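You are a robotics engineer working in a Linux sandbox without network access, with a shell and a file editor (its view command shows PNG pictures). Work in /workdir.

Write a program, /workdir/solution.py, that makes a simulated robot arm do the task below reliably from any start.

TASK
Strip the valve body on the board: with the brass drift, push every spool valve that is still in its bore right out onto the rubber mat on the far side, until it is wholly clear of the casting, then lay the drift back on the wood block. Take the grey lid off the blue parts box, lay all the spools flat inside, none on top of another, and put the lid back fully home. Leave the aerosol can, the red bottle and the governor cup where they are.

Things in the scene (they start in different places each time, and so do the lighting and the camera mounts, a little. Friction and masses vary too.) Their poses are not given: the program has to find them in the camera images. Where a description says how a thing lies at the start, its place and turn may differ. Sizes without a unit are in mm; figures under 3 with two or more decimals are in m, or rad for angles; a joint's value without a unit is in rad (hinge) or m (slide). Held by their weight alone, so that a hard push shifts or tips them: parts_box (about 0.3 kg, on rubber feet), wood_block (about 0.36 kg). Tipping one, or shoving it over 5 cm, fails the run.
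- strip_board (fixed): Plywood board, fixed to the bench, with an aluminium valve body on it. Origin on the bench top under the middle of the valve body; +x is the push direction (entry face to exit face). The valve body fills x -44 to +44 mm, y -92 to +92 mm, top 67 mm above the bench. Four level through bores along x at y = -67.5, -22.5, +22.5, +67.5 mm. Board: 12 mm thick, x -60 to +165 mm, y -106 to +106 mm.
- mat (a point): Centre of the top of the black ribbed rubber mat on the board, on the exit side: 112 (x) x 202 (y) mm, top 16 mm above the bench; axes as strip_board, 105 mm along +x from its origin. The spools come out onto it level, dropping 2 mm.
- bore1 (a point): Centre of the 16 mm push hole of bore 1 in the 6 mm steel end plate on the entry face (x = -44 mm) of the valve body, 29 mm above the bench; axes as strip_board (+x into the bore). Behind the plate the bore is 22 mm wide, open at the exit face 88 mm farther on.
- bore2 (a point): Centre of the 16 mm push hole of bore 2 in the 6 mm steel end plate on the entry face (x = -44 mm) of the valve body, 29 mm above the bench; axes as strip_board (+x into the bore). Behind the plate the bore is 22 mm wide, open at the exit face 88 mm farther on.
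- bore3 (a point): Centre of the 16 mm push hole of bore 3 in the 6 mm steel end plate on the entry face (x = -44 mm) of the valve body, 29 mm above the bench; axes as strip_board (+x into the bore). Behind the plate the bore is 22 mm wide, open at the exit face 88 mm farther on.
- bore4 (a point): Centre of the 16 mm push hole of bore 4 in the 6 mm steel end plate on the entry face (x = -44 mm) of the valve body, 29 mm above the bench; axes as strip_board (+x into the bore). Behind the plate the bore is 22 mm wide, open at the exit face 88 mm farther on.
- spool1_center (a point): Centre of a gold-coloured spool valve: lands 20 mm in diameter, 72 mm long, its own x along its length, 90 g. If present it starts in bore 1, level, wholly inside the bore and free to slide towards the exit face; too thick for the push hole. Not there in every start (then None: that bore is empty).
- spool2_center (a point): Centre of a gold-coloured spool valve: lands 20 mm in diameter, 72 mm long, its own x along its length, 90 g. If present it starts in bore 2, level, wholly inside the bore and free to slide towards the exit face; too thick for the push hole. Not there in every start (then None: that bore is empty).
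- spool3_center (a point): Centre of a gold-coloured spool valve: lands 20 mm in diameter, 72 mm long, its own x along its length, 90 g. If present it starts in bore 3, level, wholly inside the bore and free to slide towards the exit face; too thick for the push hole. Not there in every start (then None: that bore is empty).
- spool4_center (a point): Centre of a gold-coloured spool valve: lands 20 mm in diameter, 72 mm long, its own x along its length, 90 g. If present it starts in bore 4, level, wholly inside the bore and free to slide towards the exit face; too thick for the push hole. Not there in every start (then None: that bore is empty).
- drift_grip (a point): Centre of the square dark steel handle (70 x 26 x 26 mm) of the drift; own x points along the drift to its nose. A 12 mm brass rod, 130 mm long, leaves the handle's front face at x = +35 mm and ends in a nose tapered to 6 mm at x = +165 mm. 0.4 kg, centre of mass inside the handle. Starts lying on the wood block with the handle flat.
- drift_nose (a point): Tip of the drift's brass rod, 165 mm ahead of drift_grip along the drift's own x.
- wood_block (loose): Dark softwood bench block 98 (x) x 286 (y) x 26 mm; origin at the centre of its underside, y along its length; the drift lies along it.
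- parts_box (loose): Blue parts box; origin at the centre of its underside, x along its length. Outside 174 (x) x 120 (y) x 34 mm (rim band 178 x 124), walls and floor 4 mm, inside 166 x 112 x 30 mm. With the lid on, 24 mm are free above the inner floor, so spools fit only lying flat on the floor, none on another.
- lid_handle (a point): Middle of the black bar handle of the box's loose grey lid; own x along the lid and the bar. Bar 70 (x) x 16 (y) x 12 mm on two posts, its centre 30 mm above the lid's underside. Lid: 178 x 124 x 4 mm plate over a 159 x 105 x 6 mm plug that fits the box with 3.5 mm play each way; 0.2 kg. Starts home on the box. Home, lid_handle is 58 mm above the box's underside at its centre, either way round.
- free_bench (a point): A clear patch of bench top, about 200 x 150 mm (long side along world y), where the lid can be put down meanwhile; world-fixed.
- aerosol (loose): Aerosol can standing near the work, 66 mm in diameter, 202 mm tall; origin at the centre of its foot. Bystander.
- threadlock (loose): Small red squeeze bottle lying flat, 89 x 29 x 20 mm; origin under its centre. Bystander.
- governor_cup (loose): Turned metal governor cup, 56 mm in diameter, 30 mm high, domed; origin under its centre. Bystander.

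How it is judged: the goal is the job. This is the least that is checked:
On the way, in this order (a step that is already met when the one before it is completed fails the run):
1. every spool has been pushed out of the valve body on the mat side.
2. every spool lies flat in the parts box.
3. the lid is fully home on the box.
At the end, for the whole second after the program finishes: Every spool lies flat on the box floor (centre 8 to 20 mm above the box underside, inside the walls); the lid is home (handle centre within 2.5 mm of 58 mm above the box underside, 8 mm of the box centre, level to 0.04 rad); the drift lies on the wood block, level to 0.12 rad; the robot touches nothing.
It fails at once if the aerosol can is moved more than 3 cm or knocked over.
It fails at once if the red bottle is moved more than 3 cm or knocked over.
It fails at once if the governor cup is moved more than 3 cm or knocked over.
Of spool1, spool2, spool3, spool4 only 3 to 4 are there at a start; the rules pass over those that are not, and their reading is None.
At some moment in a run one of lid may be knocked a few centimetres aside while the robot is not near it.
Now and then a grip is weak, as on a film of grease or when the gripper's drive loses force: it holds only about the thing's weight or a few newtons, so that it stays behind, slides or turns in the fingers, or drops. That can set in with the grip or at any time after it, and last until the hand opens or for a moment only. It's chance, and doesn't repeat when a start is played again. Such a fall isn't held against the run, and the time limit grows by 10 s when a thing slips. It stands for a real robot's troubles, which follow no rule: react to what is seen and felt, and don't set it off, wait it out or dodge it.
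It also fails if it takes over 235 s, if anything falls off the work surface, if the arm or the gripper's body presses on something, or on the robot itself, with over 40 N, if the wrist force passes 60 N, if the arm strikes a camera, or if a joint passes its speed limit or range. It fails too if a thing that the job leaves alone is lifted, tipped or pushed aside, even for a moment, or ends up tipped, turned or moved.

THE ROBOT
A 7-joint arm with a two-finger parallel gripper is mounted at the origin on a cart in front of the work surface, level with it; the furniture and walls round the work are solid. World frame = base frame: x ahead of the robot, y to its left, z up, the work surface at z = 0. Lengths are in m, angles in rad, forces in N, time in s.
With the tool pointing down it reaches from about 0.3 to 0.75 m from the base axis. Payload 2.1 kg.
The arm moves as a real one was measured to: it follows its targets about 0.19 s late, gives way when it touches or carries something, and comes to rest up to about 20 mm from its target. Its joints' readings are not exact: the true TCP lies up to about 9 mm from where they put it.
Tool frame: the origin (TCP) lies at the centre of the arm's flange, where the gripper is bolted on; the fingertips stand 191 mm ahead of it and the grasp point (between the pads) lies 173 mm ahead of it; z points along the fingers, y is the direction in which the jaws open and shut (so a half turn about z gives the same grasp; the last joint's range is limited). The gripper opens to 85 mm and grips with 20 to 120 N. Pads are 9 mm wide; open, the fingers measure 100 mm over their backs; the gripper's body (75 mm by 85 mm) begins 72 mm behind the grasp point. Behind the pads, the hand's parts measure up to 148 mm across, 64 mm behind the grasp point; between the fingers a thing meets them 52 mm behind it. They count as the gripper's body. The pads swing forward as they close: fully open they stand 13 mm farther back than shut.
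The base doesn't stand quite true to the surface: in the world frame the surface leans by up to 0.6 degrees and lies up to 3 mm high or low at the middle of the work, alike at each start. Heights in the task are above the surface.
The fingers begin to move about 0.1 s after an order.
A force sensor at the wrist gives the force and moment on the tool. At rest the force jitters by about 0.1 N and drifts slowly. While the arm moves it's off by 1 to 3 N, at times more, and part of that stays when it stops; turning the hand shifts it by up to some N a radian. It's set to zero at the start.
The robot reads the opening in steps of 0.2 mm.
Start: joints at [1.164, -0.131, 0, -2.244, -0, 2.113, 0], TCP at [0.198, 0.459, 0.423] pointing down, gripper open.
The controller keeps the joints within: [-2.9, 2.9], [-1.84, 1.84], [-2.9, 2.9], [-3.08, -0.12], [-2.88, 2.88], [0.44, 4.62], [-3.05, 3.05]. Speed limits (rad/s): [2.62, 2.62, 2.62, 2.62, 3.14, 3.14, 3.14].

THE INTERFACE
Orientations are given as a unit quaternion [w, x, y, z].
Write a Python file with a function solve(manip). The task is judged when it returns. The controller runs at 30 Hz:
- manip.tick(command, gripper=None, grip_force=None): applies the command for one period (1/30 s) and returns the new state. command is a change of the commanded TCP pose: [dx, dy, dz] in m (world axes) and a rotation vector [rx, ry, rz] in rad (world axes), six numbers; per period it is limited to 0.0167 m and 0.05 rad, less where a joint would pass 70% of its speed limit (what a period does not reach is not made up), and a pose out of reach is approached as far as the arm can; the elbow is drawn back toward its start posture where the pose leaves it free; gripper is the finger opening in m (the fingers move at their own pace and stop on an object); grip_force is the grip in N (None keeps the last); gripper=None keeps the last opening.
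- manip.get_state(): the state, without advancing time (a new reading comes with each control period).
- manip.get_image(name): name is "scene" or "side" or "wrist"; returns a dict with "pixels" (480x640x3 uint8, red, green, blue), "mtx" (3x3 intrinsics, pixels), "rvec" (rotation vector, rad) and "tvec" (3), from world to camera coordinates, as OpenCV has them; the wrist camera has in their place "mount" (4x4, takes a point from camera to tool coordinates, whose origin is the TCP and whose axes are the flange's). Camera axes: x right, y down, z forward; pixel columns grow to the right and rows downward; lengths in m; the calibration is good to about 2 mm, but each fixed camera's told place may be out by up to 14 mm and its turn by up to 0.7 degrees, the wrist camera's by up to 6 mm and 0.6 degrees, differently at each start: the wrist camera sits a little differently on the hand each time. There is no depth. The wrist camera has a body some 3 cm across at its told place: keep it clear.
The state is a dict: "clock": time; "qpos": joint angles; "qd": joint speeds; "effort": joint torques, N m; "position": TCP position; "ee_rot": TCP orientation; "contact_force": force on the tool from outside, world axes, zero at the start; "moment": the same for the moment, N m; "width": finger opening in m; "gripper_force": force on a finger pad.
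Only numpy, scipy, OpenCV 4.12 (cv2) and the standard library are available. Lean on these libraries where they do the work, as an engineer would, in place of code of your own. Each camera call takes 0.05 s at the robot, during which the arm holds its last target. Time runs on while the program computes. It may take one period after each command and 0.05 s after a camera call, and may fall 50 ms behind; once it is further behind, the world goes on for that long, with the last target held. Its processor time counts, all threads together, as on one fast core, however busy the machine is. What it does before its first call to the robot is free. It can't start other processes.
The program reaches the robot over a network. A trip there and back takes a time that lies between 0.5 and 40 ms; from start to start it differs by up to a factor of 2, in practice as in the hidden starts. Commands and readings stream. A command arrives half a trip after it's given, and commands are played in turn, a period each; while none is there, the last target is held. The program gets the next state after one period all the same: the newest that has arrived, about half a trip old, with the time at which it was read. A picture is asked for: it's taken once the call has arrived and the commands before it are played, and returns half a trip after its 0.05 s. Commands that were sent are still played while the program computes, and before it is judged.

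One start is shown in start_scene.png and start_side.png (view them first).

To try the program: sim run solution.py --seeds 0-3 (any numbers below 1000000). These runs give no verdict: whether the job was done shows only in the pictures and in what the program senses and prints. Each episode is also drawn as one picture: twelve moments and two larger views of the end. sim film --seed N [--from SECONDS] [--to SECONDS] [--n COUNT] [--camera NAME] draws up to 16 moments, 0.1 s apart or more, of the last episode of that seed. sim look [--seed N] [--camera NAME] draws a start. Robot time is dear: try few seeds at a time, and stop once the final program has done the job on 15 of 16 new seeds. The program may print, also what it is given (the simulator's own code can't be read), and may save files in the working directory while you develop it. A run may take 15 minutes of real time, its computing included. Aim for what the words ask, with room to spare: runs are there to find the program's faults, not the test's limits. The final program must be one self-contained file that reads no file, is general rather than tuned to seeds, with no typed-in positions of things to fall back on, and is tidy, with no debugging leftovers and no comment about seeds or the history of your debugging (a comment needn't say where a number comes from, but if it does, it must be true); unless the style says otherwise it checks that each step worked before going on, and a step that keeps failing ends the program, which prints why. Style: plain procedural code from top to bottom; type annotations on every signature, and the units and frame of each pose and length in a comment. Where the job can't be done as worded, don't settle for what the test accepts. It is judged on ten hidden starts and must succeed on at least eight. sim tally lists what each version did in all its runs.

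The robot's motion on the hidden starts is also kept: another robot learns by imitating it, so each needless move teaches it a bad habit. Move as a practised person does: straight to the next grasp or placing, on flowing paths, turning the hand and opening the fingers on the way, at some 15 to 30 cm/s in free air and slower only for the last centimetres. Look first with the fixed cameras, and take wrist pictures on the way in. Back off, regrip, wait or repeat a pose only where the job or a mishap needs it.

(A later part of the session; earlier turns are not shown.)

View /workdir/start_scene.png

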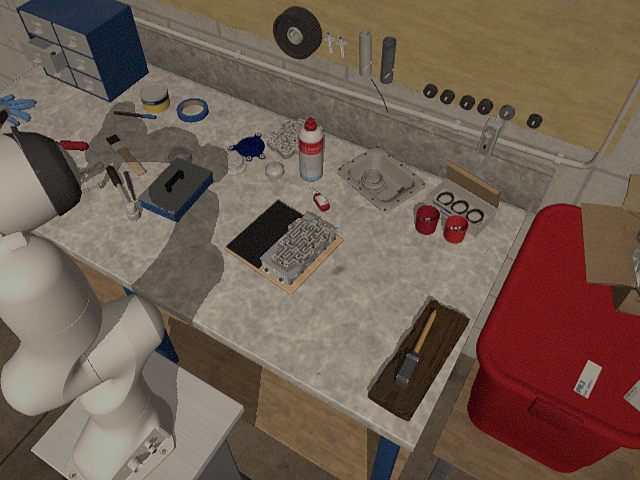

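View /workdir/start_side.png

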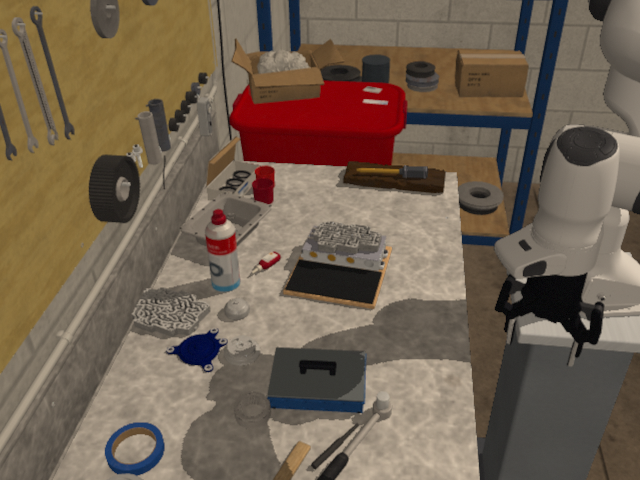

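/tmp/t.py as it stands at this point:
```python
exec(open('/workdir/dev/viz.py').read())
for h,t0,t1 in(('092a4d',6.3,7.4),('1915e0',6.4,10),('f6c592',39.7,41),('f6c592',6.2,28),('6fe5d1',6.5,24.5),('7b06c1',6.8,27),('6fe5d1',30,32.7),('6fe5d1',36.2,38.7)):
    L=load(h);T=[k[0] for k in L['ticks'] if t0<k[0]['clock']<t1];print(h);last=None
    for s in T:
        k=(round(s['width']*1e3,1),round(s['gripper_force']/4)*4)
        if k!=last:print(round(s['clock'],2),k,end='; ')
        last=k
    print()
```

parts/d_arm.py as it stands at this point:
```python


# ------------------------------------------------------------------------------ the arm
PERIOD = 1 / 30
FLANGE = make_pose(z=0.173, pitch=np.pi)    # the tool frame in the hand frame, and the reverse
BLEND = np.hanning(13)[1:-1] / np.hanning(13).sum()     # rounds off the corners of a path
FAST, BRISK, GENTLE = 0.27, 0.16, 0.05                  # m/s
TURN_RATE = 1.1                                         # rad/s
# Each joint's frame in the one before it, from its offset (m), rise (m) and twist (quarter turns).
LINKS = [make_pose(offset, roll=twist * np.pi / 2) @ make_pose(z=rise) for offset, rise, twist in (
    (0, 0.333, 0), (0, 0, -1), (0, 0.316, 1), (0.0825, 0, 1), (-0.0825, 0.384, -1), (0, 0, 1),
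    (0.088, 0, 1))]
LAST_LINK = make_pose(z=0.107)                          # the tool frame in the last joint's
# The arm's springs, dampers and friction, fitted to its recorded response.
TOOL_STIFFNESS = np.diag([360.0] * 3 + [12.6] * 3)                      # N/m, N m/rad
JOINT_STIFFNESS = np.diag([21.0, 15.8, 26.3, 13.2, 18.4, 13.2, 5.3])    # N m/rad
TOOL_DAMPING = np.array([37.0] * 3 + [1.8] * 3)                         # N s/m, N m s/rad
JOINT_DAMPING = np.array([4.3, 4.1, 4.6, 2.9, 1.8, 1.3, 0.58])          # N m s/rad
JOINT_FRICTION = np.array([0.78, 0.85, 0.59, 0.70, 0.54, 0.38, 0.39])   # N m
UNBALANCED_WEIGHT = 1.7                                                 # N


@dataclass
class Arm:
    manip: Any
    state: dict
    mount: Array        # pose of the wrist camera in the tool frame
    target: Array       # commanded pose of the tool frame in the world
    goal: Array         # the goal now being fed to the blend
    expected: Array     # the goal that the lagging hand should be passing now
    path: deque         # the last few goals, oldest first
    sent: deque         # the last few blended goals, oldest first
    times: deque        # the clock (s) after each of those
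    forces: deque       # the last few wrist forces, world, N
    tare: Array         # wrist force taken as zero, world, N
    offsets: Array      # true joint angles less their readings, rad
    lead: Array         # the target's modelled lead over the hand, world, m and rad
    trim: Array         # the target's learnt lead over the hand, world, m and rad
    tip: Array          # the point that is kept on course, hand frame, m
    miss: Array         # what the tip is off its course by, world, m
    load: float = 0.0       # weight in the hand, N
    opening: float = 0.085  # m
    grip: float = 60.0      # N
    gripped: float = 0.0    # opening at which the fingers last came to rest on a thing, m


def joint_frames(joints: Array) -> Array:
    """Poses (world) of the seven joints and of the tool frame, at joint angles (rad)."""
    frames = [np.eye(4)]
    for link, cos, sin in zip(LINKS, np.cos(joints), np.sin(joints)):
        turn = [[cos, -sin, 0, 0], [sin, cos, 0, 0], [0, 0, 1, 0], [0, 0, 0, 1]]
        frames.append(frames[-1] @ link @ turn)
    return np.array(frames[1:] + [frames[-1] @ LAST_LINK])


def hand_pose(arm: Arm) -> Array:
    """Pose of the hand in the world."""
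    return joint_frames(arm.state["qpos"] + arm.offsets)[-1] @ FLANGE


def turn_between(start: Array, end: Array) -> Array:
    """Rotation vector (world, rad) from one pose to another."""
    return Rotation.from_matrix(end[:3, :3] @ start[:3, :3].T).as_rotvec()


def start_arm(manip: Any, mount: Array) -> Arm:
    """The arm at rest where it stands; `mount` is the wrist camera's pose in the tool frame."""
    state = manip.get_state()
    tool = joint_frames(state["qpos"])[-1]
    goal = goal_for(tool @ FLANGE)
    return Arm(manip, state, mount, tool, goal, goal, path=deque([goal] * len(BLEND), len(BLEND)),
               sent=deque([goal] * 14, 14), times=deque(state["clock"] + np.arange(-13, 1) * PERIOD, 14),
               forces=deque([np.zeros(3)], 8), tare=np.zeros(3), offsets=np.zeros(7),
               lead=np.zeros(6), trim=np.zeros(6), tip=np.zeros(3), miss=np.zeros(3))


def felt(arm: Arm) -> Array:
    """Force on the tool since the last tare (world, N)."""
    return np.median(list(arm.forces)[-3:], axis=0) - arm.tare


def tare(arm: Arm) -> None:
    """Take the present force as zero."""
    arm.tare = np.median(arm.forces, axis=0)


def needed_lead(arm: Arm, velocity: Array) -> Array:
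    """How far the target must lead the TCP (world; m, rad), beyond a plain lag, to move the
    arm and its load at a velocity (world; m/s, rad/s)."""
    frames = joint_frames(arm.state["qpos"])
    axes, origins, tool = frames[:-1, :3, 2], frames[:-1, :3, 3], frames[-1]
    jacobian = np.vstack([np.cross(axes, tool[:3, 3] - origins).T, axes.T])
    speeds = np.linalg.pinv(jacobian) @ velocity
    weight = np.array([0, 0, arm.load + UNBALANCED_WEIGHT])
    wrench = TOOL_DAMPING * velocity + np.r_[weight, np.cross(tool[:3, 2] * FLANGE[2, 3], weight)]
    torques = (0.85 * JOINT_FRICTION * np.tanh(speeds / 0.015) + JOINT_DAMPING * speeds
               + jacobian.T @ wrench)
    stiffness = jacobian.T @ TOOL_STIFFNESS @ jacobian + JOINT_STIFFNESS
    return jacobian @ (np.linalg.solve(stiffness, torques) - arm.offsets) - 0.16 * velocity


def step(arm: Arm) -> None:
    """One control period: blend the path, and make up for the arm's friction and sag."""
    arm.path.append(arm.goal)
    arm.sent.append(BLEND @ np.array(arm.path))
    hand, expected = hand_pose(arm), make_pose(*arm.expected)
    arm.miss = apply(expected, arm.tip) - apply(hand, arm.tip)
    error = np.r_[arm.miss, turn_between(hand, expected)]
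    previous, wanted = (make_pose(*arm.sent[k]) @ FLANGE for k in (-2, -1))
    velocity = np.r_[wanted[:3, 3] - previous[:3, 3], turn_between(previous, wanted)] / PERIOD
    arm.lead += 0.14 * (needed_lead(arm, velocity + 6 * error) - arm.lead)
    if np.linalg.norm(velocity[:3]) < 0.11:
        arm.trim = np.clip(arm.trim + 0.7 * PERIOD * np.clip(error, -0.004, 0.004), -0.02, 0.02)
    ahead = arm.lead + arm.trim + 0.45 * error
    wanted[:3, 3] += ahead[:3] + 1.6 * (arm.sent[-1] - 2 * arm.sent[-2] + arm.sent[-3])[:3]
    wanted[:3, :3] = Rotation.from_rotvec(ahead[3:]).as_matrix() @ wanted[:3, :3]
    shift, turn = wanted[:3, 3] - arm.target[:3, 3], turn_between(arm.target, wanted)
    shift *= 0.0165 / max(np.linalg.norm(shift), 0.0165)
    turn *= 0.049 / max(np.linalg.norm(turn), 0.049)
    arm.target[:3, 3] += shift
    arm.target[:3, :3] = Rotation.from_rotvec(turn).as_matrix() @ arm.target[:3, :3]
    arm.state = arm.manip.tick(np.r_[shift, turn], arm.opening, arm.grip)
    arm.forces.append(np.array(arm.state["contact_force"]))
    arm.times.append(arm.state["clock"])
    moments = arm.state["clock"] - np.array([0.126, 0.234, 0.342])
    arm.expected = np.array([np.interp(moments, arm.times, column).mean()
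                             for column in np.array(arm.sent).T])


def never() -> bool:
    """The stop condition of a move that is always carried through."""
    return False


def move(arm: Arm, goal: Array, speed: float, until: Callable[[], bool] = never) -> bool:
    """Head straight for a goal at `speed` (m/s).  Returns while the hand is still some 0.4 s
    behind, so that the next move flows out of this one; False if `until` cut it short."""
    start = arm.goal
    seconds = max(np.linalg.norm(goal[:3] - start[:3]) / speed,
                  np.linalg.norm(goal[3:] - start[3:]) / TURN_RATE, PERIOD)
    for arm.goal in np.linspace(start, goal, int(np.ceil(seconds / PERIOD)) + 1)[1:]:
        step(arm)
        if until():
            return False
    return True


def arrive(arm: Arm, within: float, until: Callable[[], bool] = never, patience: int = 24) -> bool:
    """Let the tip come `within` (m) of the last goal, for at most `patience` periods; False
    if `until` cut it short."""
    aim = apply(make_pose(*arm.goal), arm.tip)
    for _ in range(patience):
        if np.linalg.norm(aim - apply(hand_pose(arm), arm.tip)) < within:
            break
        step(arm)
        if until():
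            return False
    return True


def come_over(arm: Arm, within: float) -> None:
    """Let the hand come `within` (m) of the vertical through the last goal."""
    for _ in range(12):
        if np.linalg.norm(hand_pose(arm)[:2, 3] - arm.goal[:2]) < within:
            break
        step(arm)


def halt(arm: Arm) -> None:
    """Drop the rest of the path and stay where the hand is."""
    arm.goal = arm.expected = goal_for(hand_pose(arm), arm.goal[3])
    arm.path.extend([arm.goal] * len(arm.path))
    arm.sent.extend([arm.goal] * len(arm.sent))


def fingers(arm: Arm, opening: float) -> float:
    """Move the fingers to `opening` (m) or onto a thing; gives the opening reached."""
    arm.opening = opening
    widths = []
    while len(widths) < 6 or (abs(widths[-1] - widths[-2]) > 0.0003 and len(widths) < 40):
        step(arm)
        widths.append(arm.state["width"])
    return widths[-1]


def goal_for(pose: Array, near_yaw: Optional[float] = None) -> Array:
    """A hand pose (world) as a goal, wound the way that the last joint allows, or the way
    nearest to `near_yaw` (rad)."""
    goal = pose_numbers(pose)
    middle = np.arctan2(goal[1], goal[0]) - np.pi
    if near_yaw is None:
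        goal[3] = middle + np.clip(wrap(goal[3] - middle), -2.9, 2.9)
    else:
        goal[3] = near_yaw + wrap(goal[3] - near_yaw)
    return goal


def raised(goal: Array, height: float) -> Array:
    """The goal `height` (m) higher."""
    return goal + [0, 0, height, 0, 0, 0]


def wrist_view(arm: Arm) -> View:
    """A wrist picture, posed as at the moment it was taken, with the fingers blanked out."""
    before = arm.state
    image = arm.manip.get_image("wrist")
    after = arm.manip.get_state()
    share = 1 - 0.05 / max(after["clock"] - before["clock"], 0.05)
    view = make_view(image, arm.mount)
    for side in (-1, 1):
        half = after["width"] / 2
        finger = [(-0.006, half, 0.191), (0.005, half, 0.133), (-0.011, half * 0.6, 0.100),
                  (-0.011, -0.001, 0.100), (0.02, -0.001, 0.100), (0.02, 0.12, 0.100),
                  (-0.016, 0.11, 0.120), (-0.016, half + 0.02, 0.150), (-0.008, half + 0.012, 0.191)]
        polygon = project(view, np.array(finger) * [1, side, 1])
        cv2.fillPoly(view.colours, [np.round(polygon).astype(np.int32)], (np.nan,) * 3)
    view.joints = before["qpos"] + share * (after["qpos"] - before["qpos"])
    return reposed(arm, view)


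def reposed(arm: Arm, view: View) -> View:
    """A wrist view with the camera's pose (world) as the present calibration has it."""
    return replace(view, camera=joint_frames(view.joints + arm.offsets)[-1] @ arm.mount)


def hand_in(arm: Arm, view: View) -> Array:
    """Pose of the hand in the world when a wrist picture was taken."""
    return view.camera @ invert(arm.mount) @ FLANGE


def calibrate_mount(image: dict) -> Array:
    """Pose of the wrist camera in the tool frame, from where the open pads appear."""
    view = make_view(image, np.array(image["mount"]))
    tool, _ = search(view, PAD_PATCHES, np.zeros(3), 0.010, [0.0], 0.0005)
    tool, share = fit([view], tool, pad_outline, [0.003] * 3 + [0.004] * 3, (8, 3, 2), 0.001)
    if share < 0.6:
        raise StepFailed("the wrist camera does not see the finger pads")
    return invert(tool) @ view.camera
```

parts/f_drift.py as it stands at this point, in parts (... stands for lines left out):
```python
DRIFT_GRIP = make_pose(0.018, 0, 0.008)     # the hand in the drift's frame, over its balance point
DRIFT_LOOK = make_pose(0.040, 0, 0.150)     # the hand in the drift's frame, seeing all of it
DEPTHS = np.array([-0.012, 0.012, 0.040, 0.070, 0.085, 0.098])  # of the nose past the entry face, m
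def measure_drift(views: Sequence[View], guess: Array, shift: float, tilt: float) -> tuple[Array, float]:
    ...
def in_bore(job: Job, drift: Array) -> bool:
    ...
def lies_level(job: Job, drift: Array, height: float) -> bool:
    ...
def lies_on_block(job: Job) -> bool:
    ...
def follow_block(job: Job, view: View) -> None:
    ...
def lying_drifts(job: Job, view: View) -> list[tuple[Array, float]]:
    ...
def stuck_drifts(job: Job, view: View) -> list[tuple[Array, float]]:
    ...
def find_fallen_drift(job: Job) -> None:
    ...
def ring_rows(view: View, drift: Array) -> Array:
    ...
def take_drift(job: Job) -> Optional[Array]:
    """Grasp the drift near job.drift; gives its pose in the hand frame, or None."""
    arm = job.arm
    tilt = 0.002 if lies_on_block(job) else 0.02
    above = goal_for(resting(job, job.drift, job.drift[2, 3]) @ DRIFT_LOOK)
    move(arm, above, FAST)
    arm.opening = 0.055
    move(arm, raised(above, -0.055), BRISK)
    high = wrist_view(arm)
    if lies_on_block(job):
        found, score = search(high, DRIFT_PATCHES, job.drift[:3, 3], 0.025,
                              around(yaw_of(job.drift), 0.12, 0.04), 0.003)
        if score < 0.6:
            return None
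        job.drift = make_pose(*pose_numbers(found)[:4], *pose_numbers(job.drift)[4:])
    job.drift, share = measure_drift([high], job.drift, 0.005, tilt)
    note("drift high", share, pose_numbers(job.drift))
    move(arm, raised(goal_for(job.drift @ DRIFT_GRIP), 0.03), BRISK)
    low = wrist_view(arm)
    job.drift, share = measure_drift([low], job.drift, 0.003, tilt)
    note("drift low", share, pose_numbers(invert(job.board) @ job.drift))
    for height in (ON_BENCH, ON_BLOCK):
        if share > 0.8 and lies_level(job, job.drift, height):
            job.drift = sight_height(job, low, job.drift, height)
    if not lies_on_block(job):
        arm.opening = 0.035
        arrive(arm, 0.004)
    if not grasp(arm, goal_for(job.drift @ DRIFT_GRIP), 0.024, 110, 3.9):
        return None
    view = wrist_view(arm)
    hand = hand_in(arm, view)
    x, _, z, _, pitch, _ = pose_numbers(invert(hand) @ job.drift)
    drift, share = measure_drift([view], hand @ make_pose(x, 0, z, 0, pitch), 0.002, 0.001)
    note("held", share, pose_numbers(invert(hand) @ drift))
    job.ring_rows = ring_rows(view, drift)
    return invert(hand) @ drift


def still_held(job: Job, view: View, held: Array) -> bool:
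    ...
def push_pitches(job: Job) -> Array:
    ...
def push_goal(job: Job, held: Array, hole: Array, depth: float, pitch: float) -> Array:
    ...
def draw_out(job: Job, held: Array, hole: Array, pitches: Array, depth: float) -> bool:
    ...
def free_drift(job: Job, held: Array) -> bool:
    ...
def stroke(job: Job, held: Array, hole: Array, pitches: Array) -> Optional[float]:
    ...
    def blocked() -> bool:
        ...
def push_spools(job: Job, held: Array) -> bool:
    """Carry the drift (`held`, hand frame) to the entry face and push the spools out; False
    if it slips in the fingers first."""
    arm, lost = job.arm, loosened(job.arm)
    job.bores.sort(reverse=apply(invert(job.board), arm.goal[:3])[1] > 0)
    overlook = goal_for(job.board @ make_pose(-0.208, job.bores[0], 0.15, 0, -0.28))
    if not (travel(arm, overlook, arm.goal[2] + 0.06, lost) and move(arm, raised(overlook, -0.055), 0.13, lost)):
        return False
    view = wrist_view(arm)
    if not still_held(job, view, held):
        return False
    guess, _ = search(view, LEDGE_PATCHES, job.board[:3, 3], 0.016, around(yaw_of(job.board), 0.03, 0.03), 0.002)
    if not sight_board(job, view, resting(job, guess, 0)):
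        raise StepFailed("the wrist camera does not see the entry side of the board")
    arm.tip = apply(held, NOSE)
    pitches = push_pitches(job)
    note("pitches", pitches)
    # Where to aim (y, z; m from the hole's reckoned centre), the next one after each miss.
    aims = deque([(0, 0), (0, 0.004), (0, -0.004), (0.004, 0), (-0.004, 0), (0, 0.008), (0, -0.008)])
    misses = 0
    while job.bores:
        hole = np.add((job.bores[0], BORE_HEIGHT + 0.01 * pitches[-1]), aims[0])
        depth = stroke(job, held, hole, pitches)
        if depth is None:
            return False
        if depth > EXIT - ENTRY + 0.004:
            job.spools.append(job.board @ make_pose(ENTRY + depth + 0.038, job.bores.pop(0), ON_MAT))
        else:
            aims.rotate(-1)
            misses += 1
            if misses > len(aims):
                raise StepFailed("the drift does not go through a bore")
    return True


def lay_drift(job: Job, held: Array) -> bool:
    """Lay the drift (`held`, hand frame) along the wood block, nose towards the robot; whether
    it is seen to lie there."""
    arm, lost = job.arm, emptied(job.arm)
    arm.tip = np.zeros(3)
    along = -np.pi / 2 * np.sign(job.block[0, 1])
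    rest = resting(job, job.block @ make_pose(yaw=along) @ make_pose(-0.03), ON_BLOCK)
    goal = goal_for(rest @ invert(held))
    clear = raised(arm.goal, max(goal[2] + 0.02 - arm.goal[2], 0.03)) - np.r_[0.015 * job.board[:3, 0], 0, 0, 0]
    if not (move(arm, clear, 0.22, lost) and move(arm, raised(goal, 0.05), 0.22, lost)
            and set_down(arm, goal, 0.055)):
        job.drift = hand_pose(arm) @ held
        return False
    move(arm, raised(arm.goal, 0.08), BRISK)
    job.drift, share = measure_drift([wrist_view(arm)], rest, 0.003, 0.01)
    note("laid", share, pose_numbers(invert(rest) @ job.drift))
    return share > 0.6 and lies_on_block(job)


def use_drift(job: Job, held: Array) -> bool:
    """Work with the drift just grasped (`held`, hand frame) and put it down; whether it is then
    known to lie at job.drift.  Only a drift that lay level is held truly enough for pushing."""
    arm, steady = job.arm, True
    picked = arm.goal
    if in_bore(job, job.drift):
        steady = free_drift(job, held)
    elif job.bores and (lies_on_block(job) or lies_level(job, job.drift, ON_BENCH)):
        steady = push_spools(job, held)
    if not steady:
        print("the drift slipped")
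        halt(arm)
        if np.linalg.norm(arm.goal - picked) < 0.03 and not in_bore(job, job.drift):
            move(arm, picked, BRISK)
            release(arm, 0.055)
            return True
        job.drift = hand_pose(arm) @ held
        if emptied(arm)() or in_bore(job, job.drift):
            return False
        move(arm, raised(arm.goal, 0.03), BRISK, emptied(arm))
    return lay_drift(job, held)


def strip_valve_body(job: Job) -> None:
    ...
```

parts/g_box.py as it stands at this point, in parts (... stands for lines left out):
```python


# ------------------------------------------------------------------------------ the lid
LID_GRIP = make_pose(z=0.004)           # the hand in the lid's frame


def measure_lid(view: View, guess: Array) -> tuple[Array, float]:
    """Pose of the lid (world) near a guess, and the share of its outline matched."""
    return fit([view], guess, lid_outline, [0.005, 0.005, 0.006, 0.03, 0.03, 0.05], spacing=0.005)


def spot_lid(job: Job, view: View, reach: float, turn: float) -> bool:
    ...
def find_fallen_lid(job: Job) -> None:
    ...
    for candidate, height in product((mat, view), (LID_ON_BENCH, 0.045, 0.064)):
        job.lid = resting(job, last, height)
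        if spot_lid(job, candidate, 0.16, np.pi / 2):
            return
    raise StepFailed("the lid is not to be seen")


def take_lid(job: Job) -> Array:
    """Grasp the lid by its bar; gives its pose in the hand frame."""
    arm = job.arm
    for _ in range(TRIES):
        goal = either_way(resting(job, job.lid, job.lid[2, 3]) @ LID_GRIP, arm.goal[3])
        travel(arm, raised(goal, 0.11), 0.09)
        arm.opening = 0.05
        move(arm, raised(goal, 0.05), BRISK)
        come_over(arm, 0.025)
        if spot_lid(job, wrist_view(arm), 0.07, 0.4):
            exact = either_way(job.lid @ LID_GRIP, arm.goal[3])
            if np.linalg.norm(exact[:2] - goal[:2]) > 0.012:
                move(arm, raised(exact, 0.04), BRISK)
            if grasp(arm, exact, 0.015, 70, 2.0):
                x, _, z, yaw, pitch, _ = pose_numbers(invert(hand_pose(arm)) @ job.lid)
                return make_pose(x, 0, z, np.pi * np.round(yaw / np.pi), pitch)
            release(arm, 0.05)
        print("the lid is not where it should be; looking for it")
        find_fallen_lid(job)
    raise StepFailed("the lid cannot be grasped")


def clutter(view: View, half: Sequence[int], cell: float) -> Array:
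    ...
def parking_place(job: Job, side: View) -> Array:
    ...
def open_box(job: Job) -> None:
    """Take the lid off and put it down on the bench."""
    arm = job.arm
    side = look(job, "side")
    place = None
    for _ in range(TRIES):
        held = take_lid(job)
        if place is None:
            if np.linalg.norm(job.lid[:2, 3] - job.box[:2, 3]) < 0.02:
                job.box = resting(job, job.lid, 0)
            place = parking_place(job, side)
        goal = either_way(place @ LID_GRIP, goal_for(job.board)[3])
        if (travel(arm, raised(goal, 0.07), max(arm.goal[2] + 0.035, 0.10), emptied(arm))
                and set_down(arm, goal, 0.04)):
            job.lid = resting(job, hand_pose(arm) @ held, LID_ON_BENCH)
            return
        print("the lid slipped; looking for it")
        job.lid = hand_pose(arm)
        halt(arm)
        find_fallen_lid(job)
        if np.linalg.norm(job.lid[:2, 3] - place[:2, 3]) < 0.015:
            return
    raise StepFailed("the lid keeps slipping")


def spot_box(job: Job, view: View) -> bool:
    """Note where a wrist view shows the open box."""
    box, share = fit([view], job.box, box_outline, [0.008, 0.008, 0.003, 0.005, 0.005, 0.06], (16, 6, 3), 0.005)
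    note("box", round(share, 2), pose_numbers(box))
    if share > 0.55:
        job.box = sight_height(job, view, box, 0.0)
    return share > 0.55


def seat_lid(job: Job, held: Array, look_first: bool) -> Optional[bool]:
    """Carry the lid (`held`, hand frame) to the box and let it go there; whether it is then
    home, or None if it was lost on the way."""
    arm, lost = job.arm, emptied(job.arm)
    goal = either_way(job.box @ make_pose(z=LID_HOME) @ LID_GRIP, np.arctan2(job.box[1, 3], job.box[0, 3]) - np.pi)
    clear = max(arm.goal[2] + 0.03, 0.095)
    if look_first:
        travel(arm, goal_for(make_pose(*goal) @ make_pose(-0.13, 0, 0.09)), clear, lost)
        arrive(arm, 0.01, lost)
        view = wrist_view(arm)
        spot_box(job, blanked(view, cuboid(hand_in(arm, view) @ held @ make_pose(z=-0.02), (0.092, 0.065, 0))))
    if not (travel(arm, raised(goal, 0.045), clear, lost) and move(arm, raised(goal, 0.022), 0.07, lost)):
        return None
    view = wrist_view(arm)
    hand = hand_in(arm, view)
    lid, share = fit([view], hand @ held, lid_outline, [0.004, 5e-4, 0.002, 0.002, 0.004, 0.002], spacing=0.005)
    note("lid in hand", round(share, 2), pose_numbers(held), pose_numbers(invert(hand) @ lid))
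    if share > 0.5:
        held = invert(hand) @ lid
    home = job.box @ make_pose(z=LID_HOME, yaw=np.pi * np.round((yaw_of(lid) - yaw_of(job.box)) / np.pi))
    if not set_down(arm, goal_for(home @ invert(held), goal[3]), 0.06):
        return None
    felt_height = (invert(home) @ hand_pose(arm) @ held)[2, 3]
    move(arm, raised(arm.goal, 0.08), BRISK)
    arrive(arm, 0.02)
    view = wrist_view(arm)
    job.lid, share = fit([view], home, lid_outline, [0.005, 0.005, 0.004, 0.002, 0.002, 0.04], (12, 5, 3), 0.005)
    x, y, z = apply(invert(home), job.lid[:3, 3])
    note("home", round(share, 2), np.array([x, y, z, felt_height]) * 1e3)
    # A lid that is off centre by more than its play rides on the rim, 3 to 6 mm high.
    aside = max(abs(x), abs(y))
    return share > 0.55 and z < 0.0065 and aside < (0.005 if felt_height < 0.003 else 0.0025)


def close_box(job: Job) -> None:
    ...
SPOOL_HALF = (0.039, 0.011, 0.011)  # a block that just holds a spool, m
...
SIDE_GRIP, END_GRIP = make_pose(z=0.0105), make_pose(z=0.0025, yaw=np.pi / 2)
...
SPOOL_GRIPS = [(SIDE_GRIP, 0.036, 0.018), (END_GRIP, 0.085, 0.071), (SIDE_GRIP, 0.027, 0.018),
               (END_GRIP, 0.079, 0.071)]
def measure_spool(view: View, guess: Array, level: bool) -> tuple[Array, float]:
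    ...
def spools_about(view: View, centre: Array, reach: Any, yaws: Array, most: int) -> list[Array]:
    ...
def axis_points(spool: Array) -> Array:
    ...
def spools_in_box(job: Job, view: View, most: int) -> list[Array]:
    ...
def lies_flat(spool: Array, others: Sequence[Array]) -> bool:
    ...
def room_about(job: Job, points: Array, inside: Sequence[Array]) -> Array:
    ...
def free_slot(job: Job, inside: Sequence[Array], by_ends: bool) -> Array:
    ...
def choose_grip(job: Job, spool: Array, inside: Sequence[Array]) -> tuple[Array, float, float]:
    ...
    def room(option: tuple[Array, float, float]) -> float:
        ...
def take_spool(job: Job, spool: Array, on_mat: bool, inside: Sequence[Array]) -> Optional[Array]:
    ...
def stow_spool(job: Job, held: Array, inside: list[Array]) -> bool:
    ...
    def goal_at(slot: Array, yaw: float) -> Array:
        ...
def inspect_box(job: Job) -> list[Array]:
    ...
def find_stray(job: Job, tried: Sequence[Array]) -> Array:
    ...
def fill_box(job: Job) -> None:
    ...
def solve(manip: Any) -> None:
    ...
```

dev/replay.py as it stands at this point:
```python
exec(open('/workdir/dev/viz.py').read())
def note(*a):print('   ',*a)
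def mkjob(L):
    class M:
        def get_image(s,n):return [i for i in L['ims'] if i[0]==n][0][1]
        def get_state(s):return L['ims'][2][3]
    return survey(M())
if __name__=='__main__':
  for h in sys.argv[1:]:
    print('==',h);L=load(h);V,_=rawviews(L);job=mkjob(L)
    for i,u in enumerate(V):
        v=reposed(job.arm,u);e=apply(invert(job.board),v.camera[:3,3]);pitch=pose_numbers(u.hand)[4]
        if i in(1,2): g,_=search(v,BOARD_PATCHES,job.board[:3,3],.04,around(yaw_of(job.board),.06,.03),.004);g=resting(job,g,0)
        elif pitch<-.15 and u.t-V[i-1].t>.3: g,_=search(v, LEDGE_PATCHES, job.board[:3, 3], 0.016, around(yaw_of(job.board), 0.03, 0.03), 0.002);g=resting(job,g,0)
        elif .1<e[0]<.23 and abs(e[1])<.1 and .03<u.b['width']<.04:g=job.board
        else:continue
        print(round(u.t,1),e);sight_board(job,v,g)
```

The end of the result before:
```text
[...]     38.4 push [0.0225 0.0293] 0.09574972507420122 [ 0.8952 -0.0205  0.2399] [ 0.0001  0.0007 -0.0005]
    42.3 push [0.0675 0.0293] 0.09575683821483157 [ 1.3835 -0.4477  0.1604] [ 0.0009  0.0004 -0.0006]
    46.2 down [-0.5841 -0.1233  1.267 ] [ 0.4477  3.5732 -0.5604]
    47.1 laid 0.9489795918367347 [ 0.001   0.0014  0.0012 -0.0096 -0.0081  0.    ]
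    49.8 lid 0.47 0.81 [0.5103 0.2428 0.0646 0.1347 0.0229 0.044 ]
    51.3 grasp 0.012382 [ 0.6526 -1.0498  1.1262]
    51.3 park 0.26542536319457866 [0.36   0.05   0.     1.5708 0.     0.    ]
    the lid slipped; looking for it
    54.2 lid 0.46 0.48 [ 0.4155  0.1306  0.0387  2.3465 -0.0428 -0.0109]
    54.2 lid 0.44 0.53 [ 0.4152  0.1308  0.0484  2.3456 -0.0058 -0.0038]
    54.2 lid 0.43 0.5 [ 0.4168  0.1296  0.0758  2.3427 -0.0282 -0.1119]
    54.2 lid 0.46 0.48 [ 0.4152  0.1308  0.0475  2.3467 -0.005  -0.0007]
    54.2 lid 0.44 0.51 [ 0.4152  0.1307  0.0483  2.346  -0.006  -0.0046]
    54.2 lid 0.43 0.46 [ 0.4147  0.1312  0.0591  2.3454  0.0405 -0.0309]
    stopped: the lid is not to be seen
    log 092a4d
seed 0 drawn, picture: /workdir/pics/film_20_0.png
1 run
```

```bash
cd /workdir; export OPENBLAS_NUM_THREADS=1; cat > /tmp/t.py <<'E'
exec(open('/workdir/dev/viz.py').read())
L=load('092a4d');V=wviews(L)
sheet([draw(v,[],1) for v in V if 11<v.t<23 or 48<v.t][:12],4)
curves(L,10,30)
T=L['ticks'];k=max(T,key=lambda k:np.linalg.norm(k[0]['contact_force']));print(k[0]['clock'],k[0]['contact_force'])
E
python3 /tmp/t.py
```

View /workdir/pics/m.png

View /workdir/pics/m2.png

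```text
25.775 [-17.4804   7.9068 105.1263]
```

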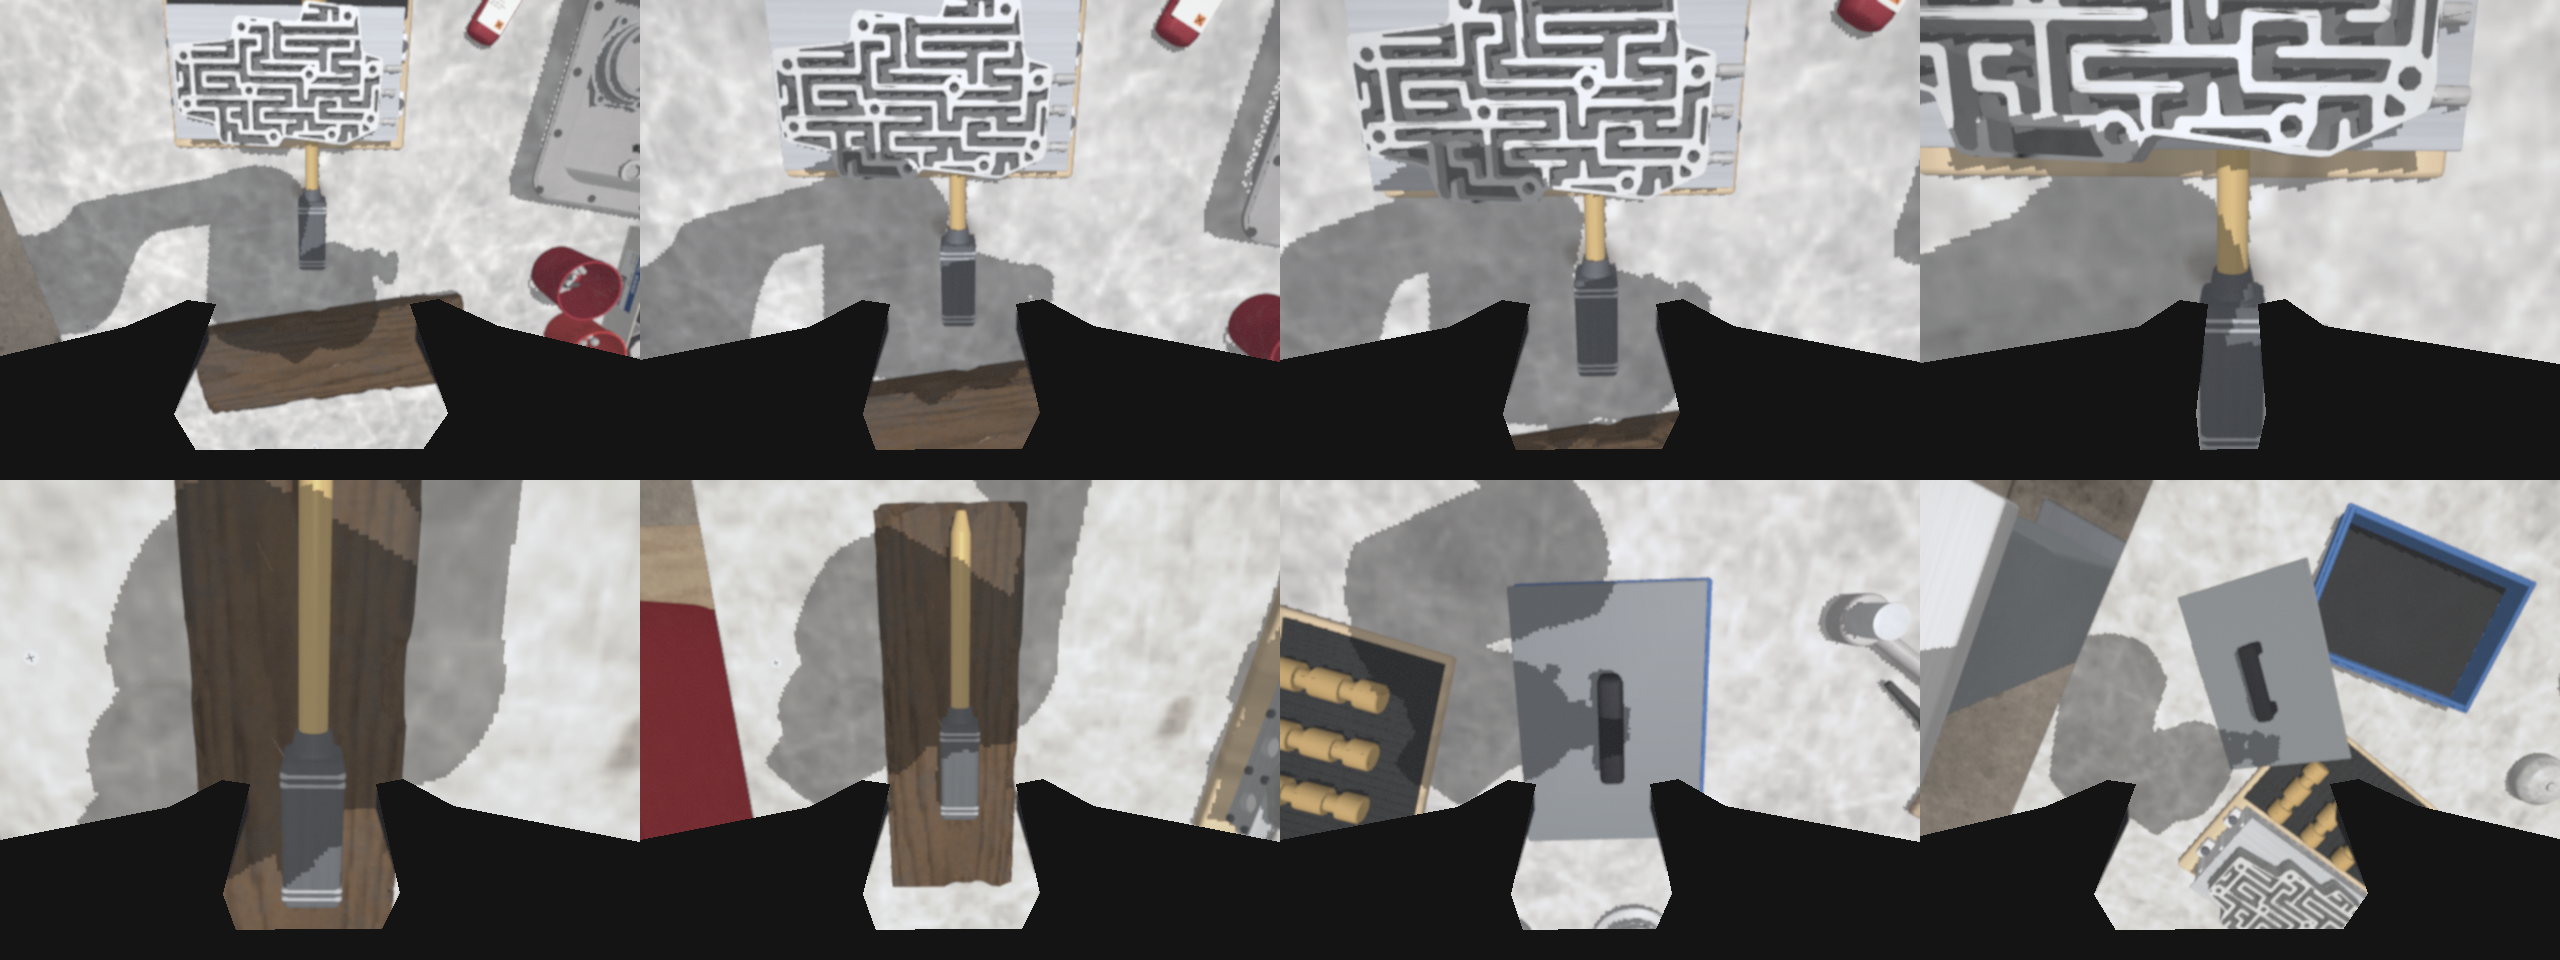

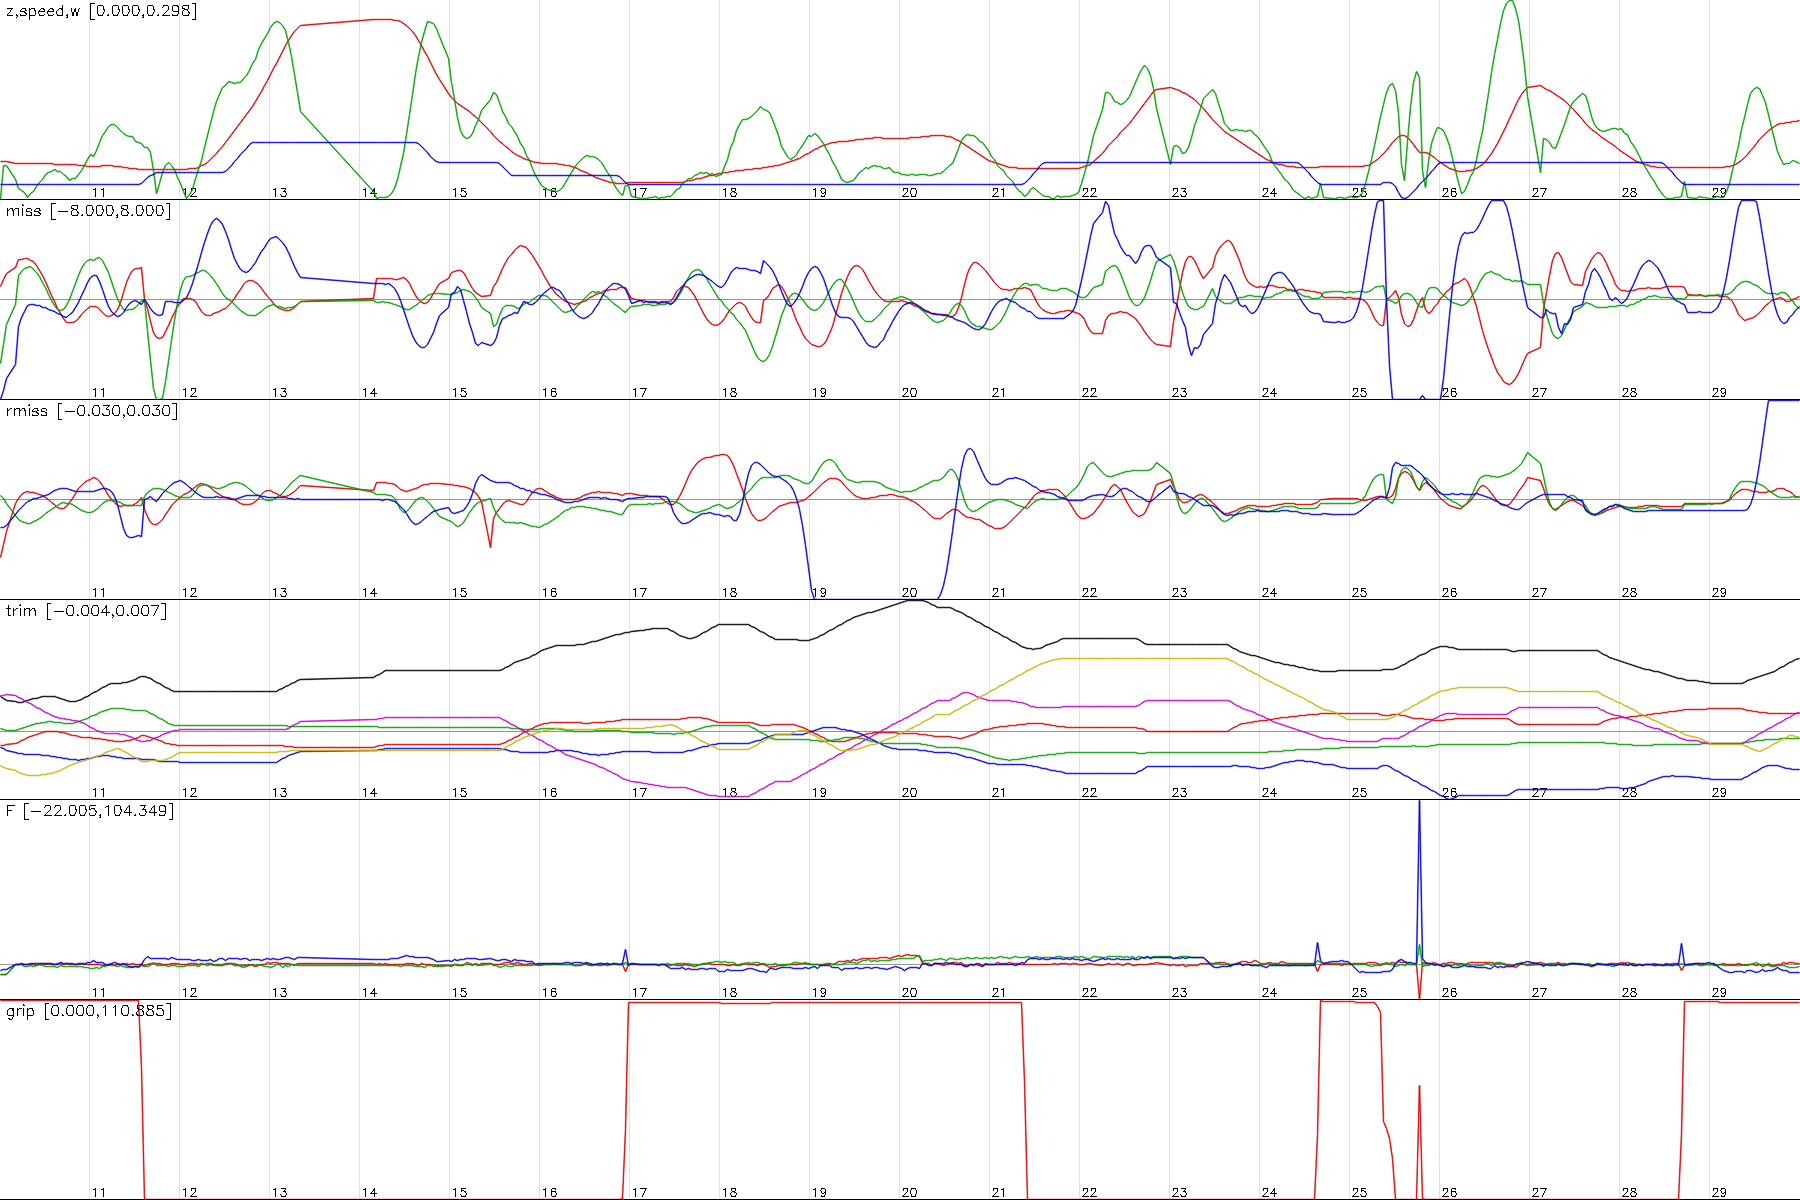

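```bash
cd /workdir; export OPENBLAS_NUM_THREADS=1; python3 - <<'E'
exec(open('dev/ed.py').read())
ed('d_arm.py','''    """Drop the rest of the path and stay where the hand is."""
    arm.goal = arm.expected = goal_for(hand_pose(arm), arm.goal[3])
''','''    """Drop the rest of the path and let the hand run out, but no lower than it is."""
    ahead = joint_frames(arm.state["qpos"] + 0.15 * arm.state["qd"] + arm.offsets)[-1] @ FLANGE
    ahead[2, 3] = max(ahead[2, 3], hand_pose(arm)[2, 3])
    arm.goal = arm.expected = goal_for(ahead, arm.goal[3])
''')
ed('f_drift.py',('        if np.linalg.norm(arm.goal - picked)','        job.drift = hand_pose'),
'''        if np.linalg.norm(np.delete(arm.goal - picked, 2)) < 0.03 and not in_bore(job, job.drift):
            if not (move(arm, picked, GENTLE, emptied(arm)) and arrive(arm, 0.004, emptied(arm))):
                halt(arm)
            release(arm, 0.055)
            return True
''')
ed('g_box.py',('def measure_lid','def take_lid'),'''# Pitch and roll (rad) and height of the bar above the bench (m) at which a fallen lid may lie.
LID_LIES = [(0.0, 0.0, height) for height in (LID_ON_BENCH, 0.045, 0.062)] + [
    (pitch, roll, 0.046) for pitch, roll in product((-0.16, 0.0, 0.16), (-0.24, 0.0, 0.24)) if pitch or roll]


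def find_bar(view: View, centre: Array, reach: float, yaws: Array) -> Array:
    """Level pose (world) of what looks most like the lid's bar within `reach` (m) of `centre` (world, m)."""
    bar, _ = search(view, LID_PATCHES, centre, reach, yaws, 0.004)
    return search(view, LID_PATCHES, bar[:3, 3], 0.012, around(yaw_of(bar), 0.12, 0.03), 0.0015)[0]


def measure_lid(view: View, bar: Array, pitch: float, roll: float, tilt: float) -> tuple[Array, float]:
    """Pose of the lid (world) and share of its outline matched, from the level pose of its bar
    (world) and a pitch and roll (rad) that may be out by `tilt` (rad)."""
    guess = bar @ make_pose(pitch=pitch, roll=roll)
    return fit([view], guess, lid_outline, [0.005, 0.005, 0.006, tilt, tilt, 0.05], (10, 5, 3, 3), 0.005)


def find_fallen_lid(job: Job) -> None:
    """After a mishap: look for the lid from high above the place where it was last."""
    view = overview(job.arm, job.lid[:3, 3])
    for part in (view, blanked(view, cuboid(job.board @ make_pose(0.05, 0, 0.03), (0.11, 0.101, 0.015)))):
        bar = find_bar(part, resting(job, job.lid, 0.046)[:3, 3], 0.16, around(0, 1.55, 0.1))
        eye = view.camera[:3, 3]
        fits = []
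        for pitch, roll, height in LID_LIES:
            shift = (bar[:3, 3] - eye) * (height - 0.046) / (bar[2, 3] - eye[2])
            fits.append(measure_lid(view, make_pose(*shift) @ bar, pitch, roll, 0.1))
            note("  lid fit", fits[-1][1], pose_numbers(fits[-1][0]))
        lid, share = max(fits, key=lambda pair: pair[1])
        if share > 0.6:
            job.lid = lid
            return
    raise StepFailed("the lid is not to be seen")


''',
'''        if spot_lid(job, wrist_view(arm), 0.07, 0.4):
''','''        view = wrist_view(arm)
        _, _, _, yaw, pitch, roll = pose_numbers(job.lid)
        bar = find_bar(view, job.lid[:3, 3], 0.07, around(yaw, 0.4, 0.1))
        lid, share = measure_lid(view, bar, pitch, roll, 0.03)
        note("lid", round(share, 2), pose_numbers(invert(job.board) @ lid))
        if share > 0.6:
            job.lid = lid
''',
'raised(goal, 0.07), max(arm.goal[2] + 0.035, 0.10)','raised(goal, 0.08), max(arm.goal[2] + 0.035, 0.10)',
'clear = max(arm.goal[2] + 0.03, 0.095)','clear = max(arm.goal[2] + 0.035, 0.11)',
('    box, share = fit([view], job.box','def seat_lid'),'''    guess = job.box
    for _ in range(2):
        box, share = fit([view], guess, box_outline, [0.008, 0.008, 0.003, 0.005, 0.005, 0.06], (16, 6, 3), 0.005)
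        note("box", round(share, 2), pose_numbers(box))
        if share > 0.6:
            job.box = sight_height(job, view, box, 0.0)
            return True
        guess, _ = search(view, BOX_PATCHES[:5], job.box[:3, 3], 0.05, around(yaw_of(job.box), 0.3, 0.05), 0.004)
    return False


''')
E
cat > /tmp/t.py <<'E'
exec(open('/workdir/dev/replay.py').read().split("if __name__")[0])
L=load('092a4d');V=wviews(L);job=mkjob(L);v=V[-1]
overview=lambda a,p:v
job.lid=v.hand.copy();t=time.time();find_fallen_lid(job);print(time.time()-t)
ims=[draw(v,[(job.lid,lid_outline)],1)]
v=V[-2];bar=find_bar(v,np.array([.51,.24,.058]),.07,around(.1,.4,.1));p,s=measure_lid(v,bar,0,0,.03);print(s,pose_numbers(p));ims.append(draw(v,[(p,lid_outline)],1))
L=load('7b06c1');V=wviews(L)
for t in(40.9,51.2,58.8):
    v=min(V,key=lambda v:abs(v.t-t))
    g,s=search(v,BOX_PATCHES[:5],np.array([.53,.27,0.002]),.05,around(.1,.3,.05),.004);print(s,pose_numbers(g))
    box, share = fit([v], g, box_outline, [0.008, 0.008, 0.003, 0.005, 0.005, 0.06], (16, 6, 3), 0.005);print(share,pose_numbers(box))
sheet(ims,2)
E
python3 /tmp/t.py
```

View /workdir/pics/m.png

```text
    bores [-0.04  0.78  0.84  0.93]
      lid fit 0.8571428571428571 [ 0.4161  0.1315  0.0489 -0.8058  0.0116  0.3939]
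      lid fit 0.8469387755102041 [ 0.4161  0.1315  0.0492 -0.8062  0.0129  0.3942]
      lid fit 0.8316326530612245 [ 0.4161  0.1315  0.0492 -0.8064  0.0119  0.3943]
      lid fit 0.4846938775510204 [ 0.4146  0.1306  0.0505 -0.7922 -0.012  -0.129 ]
      lid fit 0.8622448979591837 [ 0.416   0.1315  0.0493 -0.8061  0.0095  0.396 ]
      lid fit 0.8520408163265306 [ 0.4161  0.1315  0.0491 -0.8066  0.0102  0.3948]
      lid fit 0.4846938775510204 [ 0.4148  0.1304  0.0494 -0.7936  0.0042 -0.1572]
      lid fit 0.826530612244898 [ 0.4161  0.1314  0.0491 -0.8053  0.0142  0.3949]
      lid fit 0.4387755102040816 [ 0.416   0.1296  0.0461 -0.796   0.0784 -0.0865]
      lid fit 0.826530612244898 [ 0.4162  0.1315  0.0491 -0.8061  0.014   0.3937]
      lid fit 0.8622448979591837 [ 0.4161  0.1315  0.0492 -0.8063  0.0126  0.3951]
1.065819501876831
0.8806818181818182 [0.5103 0.2428 0.0644 0.135  0.0222 0.0429]
2.591989755630493 [0.51  0.25  0.002 0.25  0.    0.   ]
0.8342245989304813 [ 0.5102  0.2488  0.0027  0.2257  0.0049 -0.0039]
2.700608491897583 [0.51  0.25  0.002 0.25  0.    0.   ]
0.8297872340425532 [ 0.51    0.2486  0.003   0.2259 -0.0044 -0.0018]
2.222255229949951 [0.51  0.25  0.002 0.25  0.    0.   ]
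0.930379746835443 [ 0.5097  0.2492  0.0028  0.2257 -0.003  -0.003 ]
```

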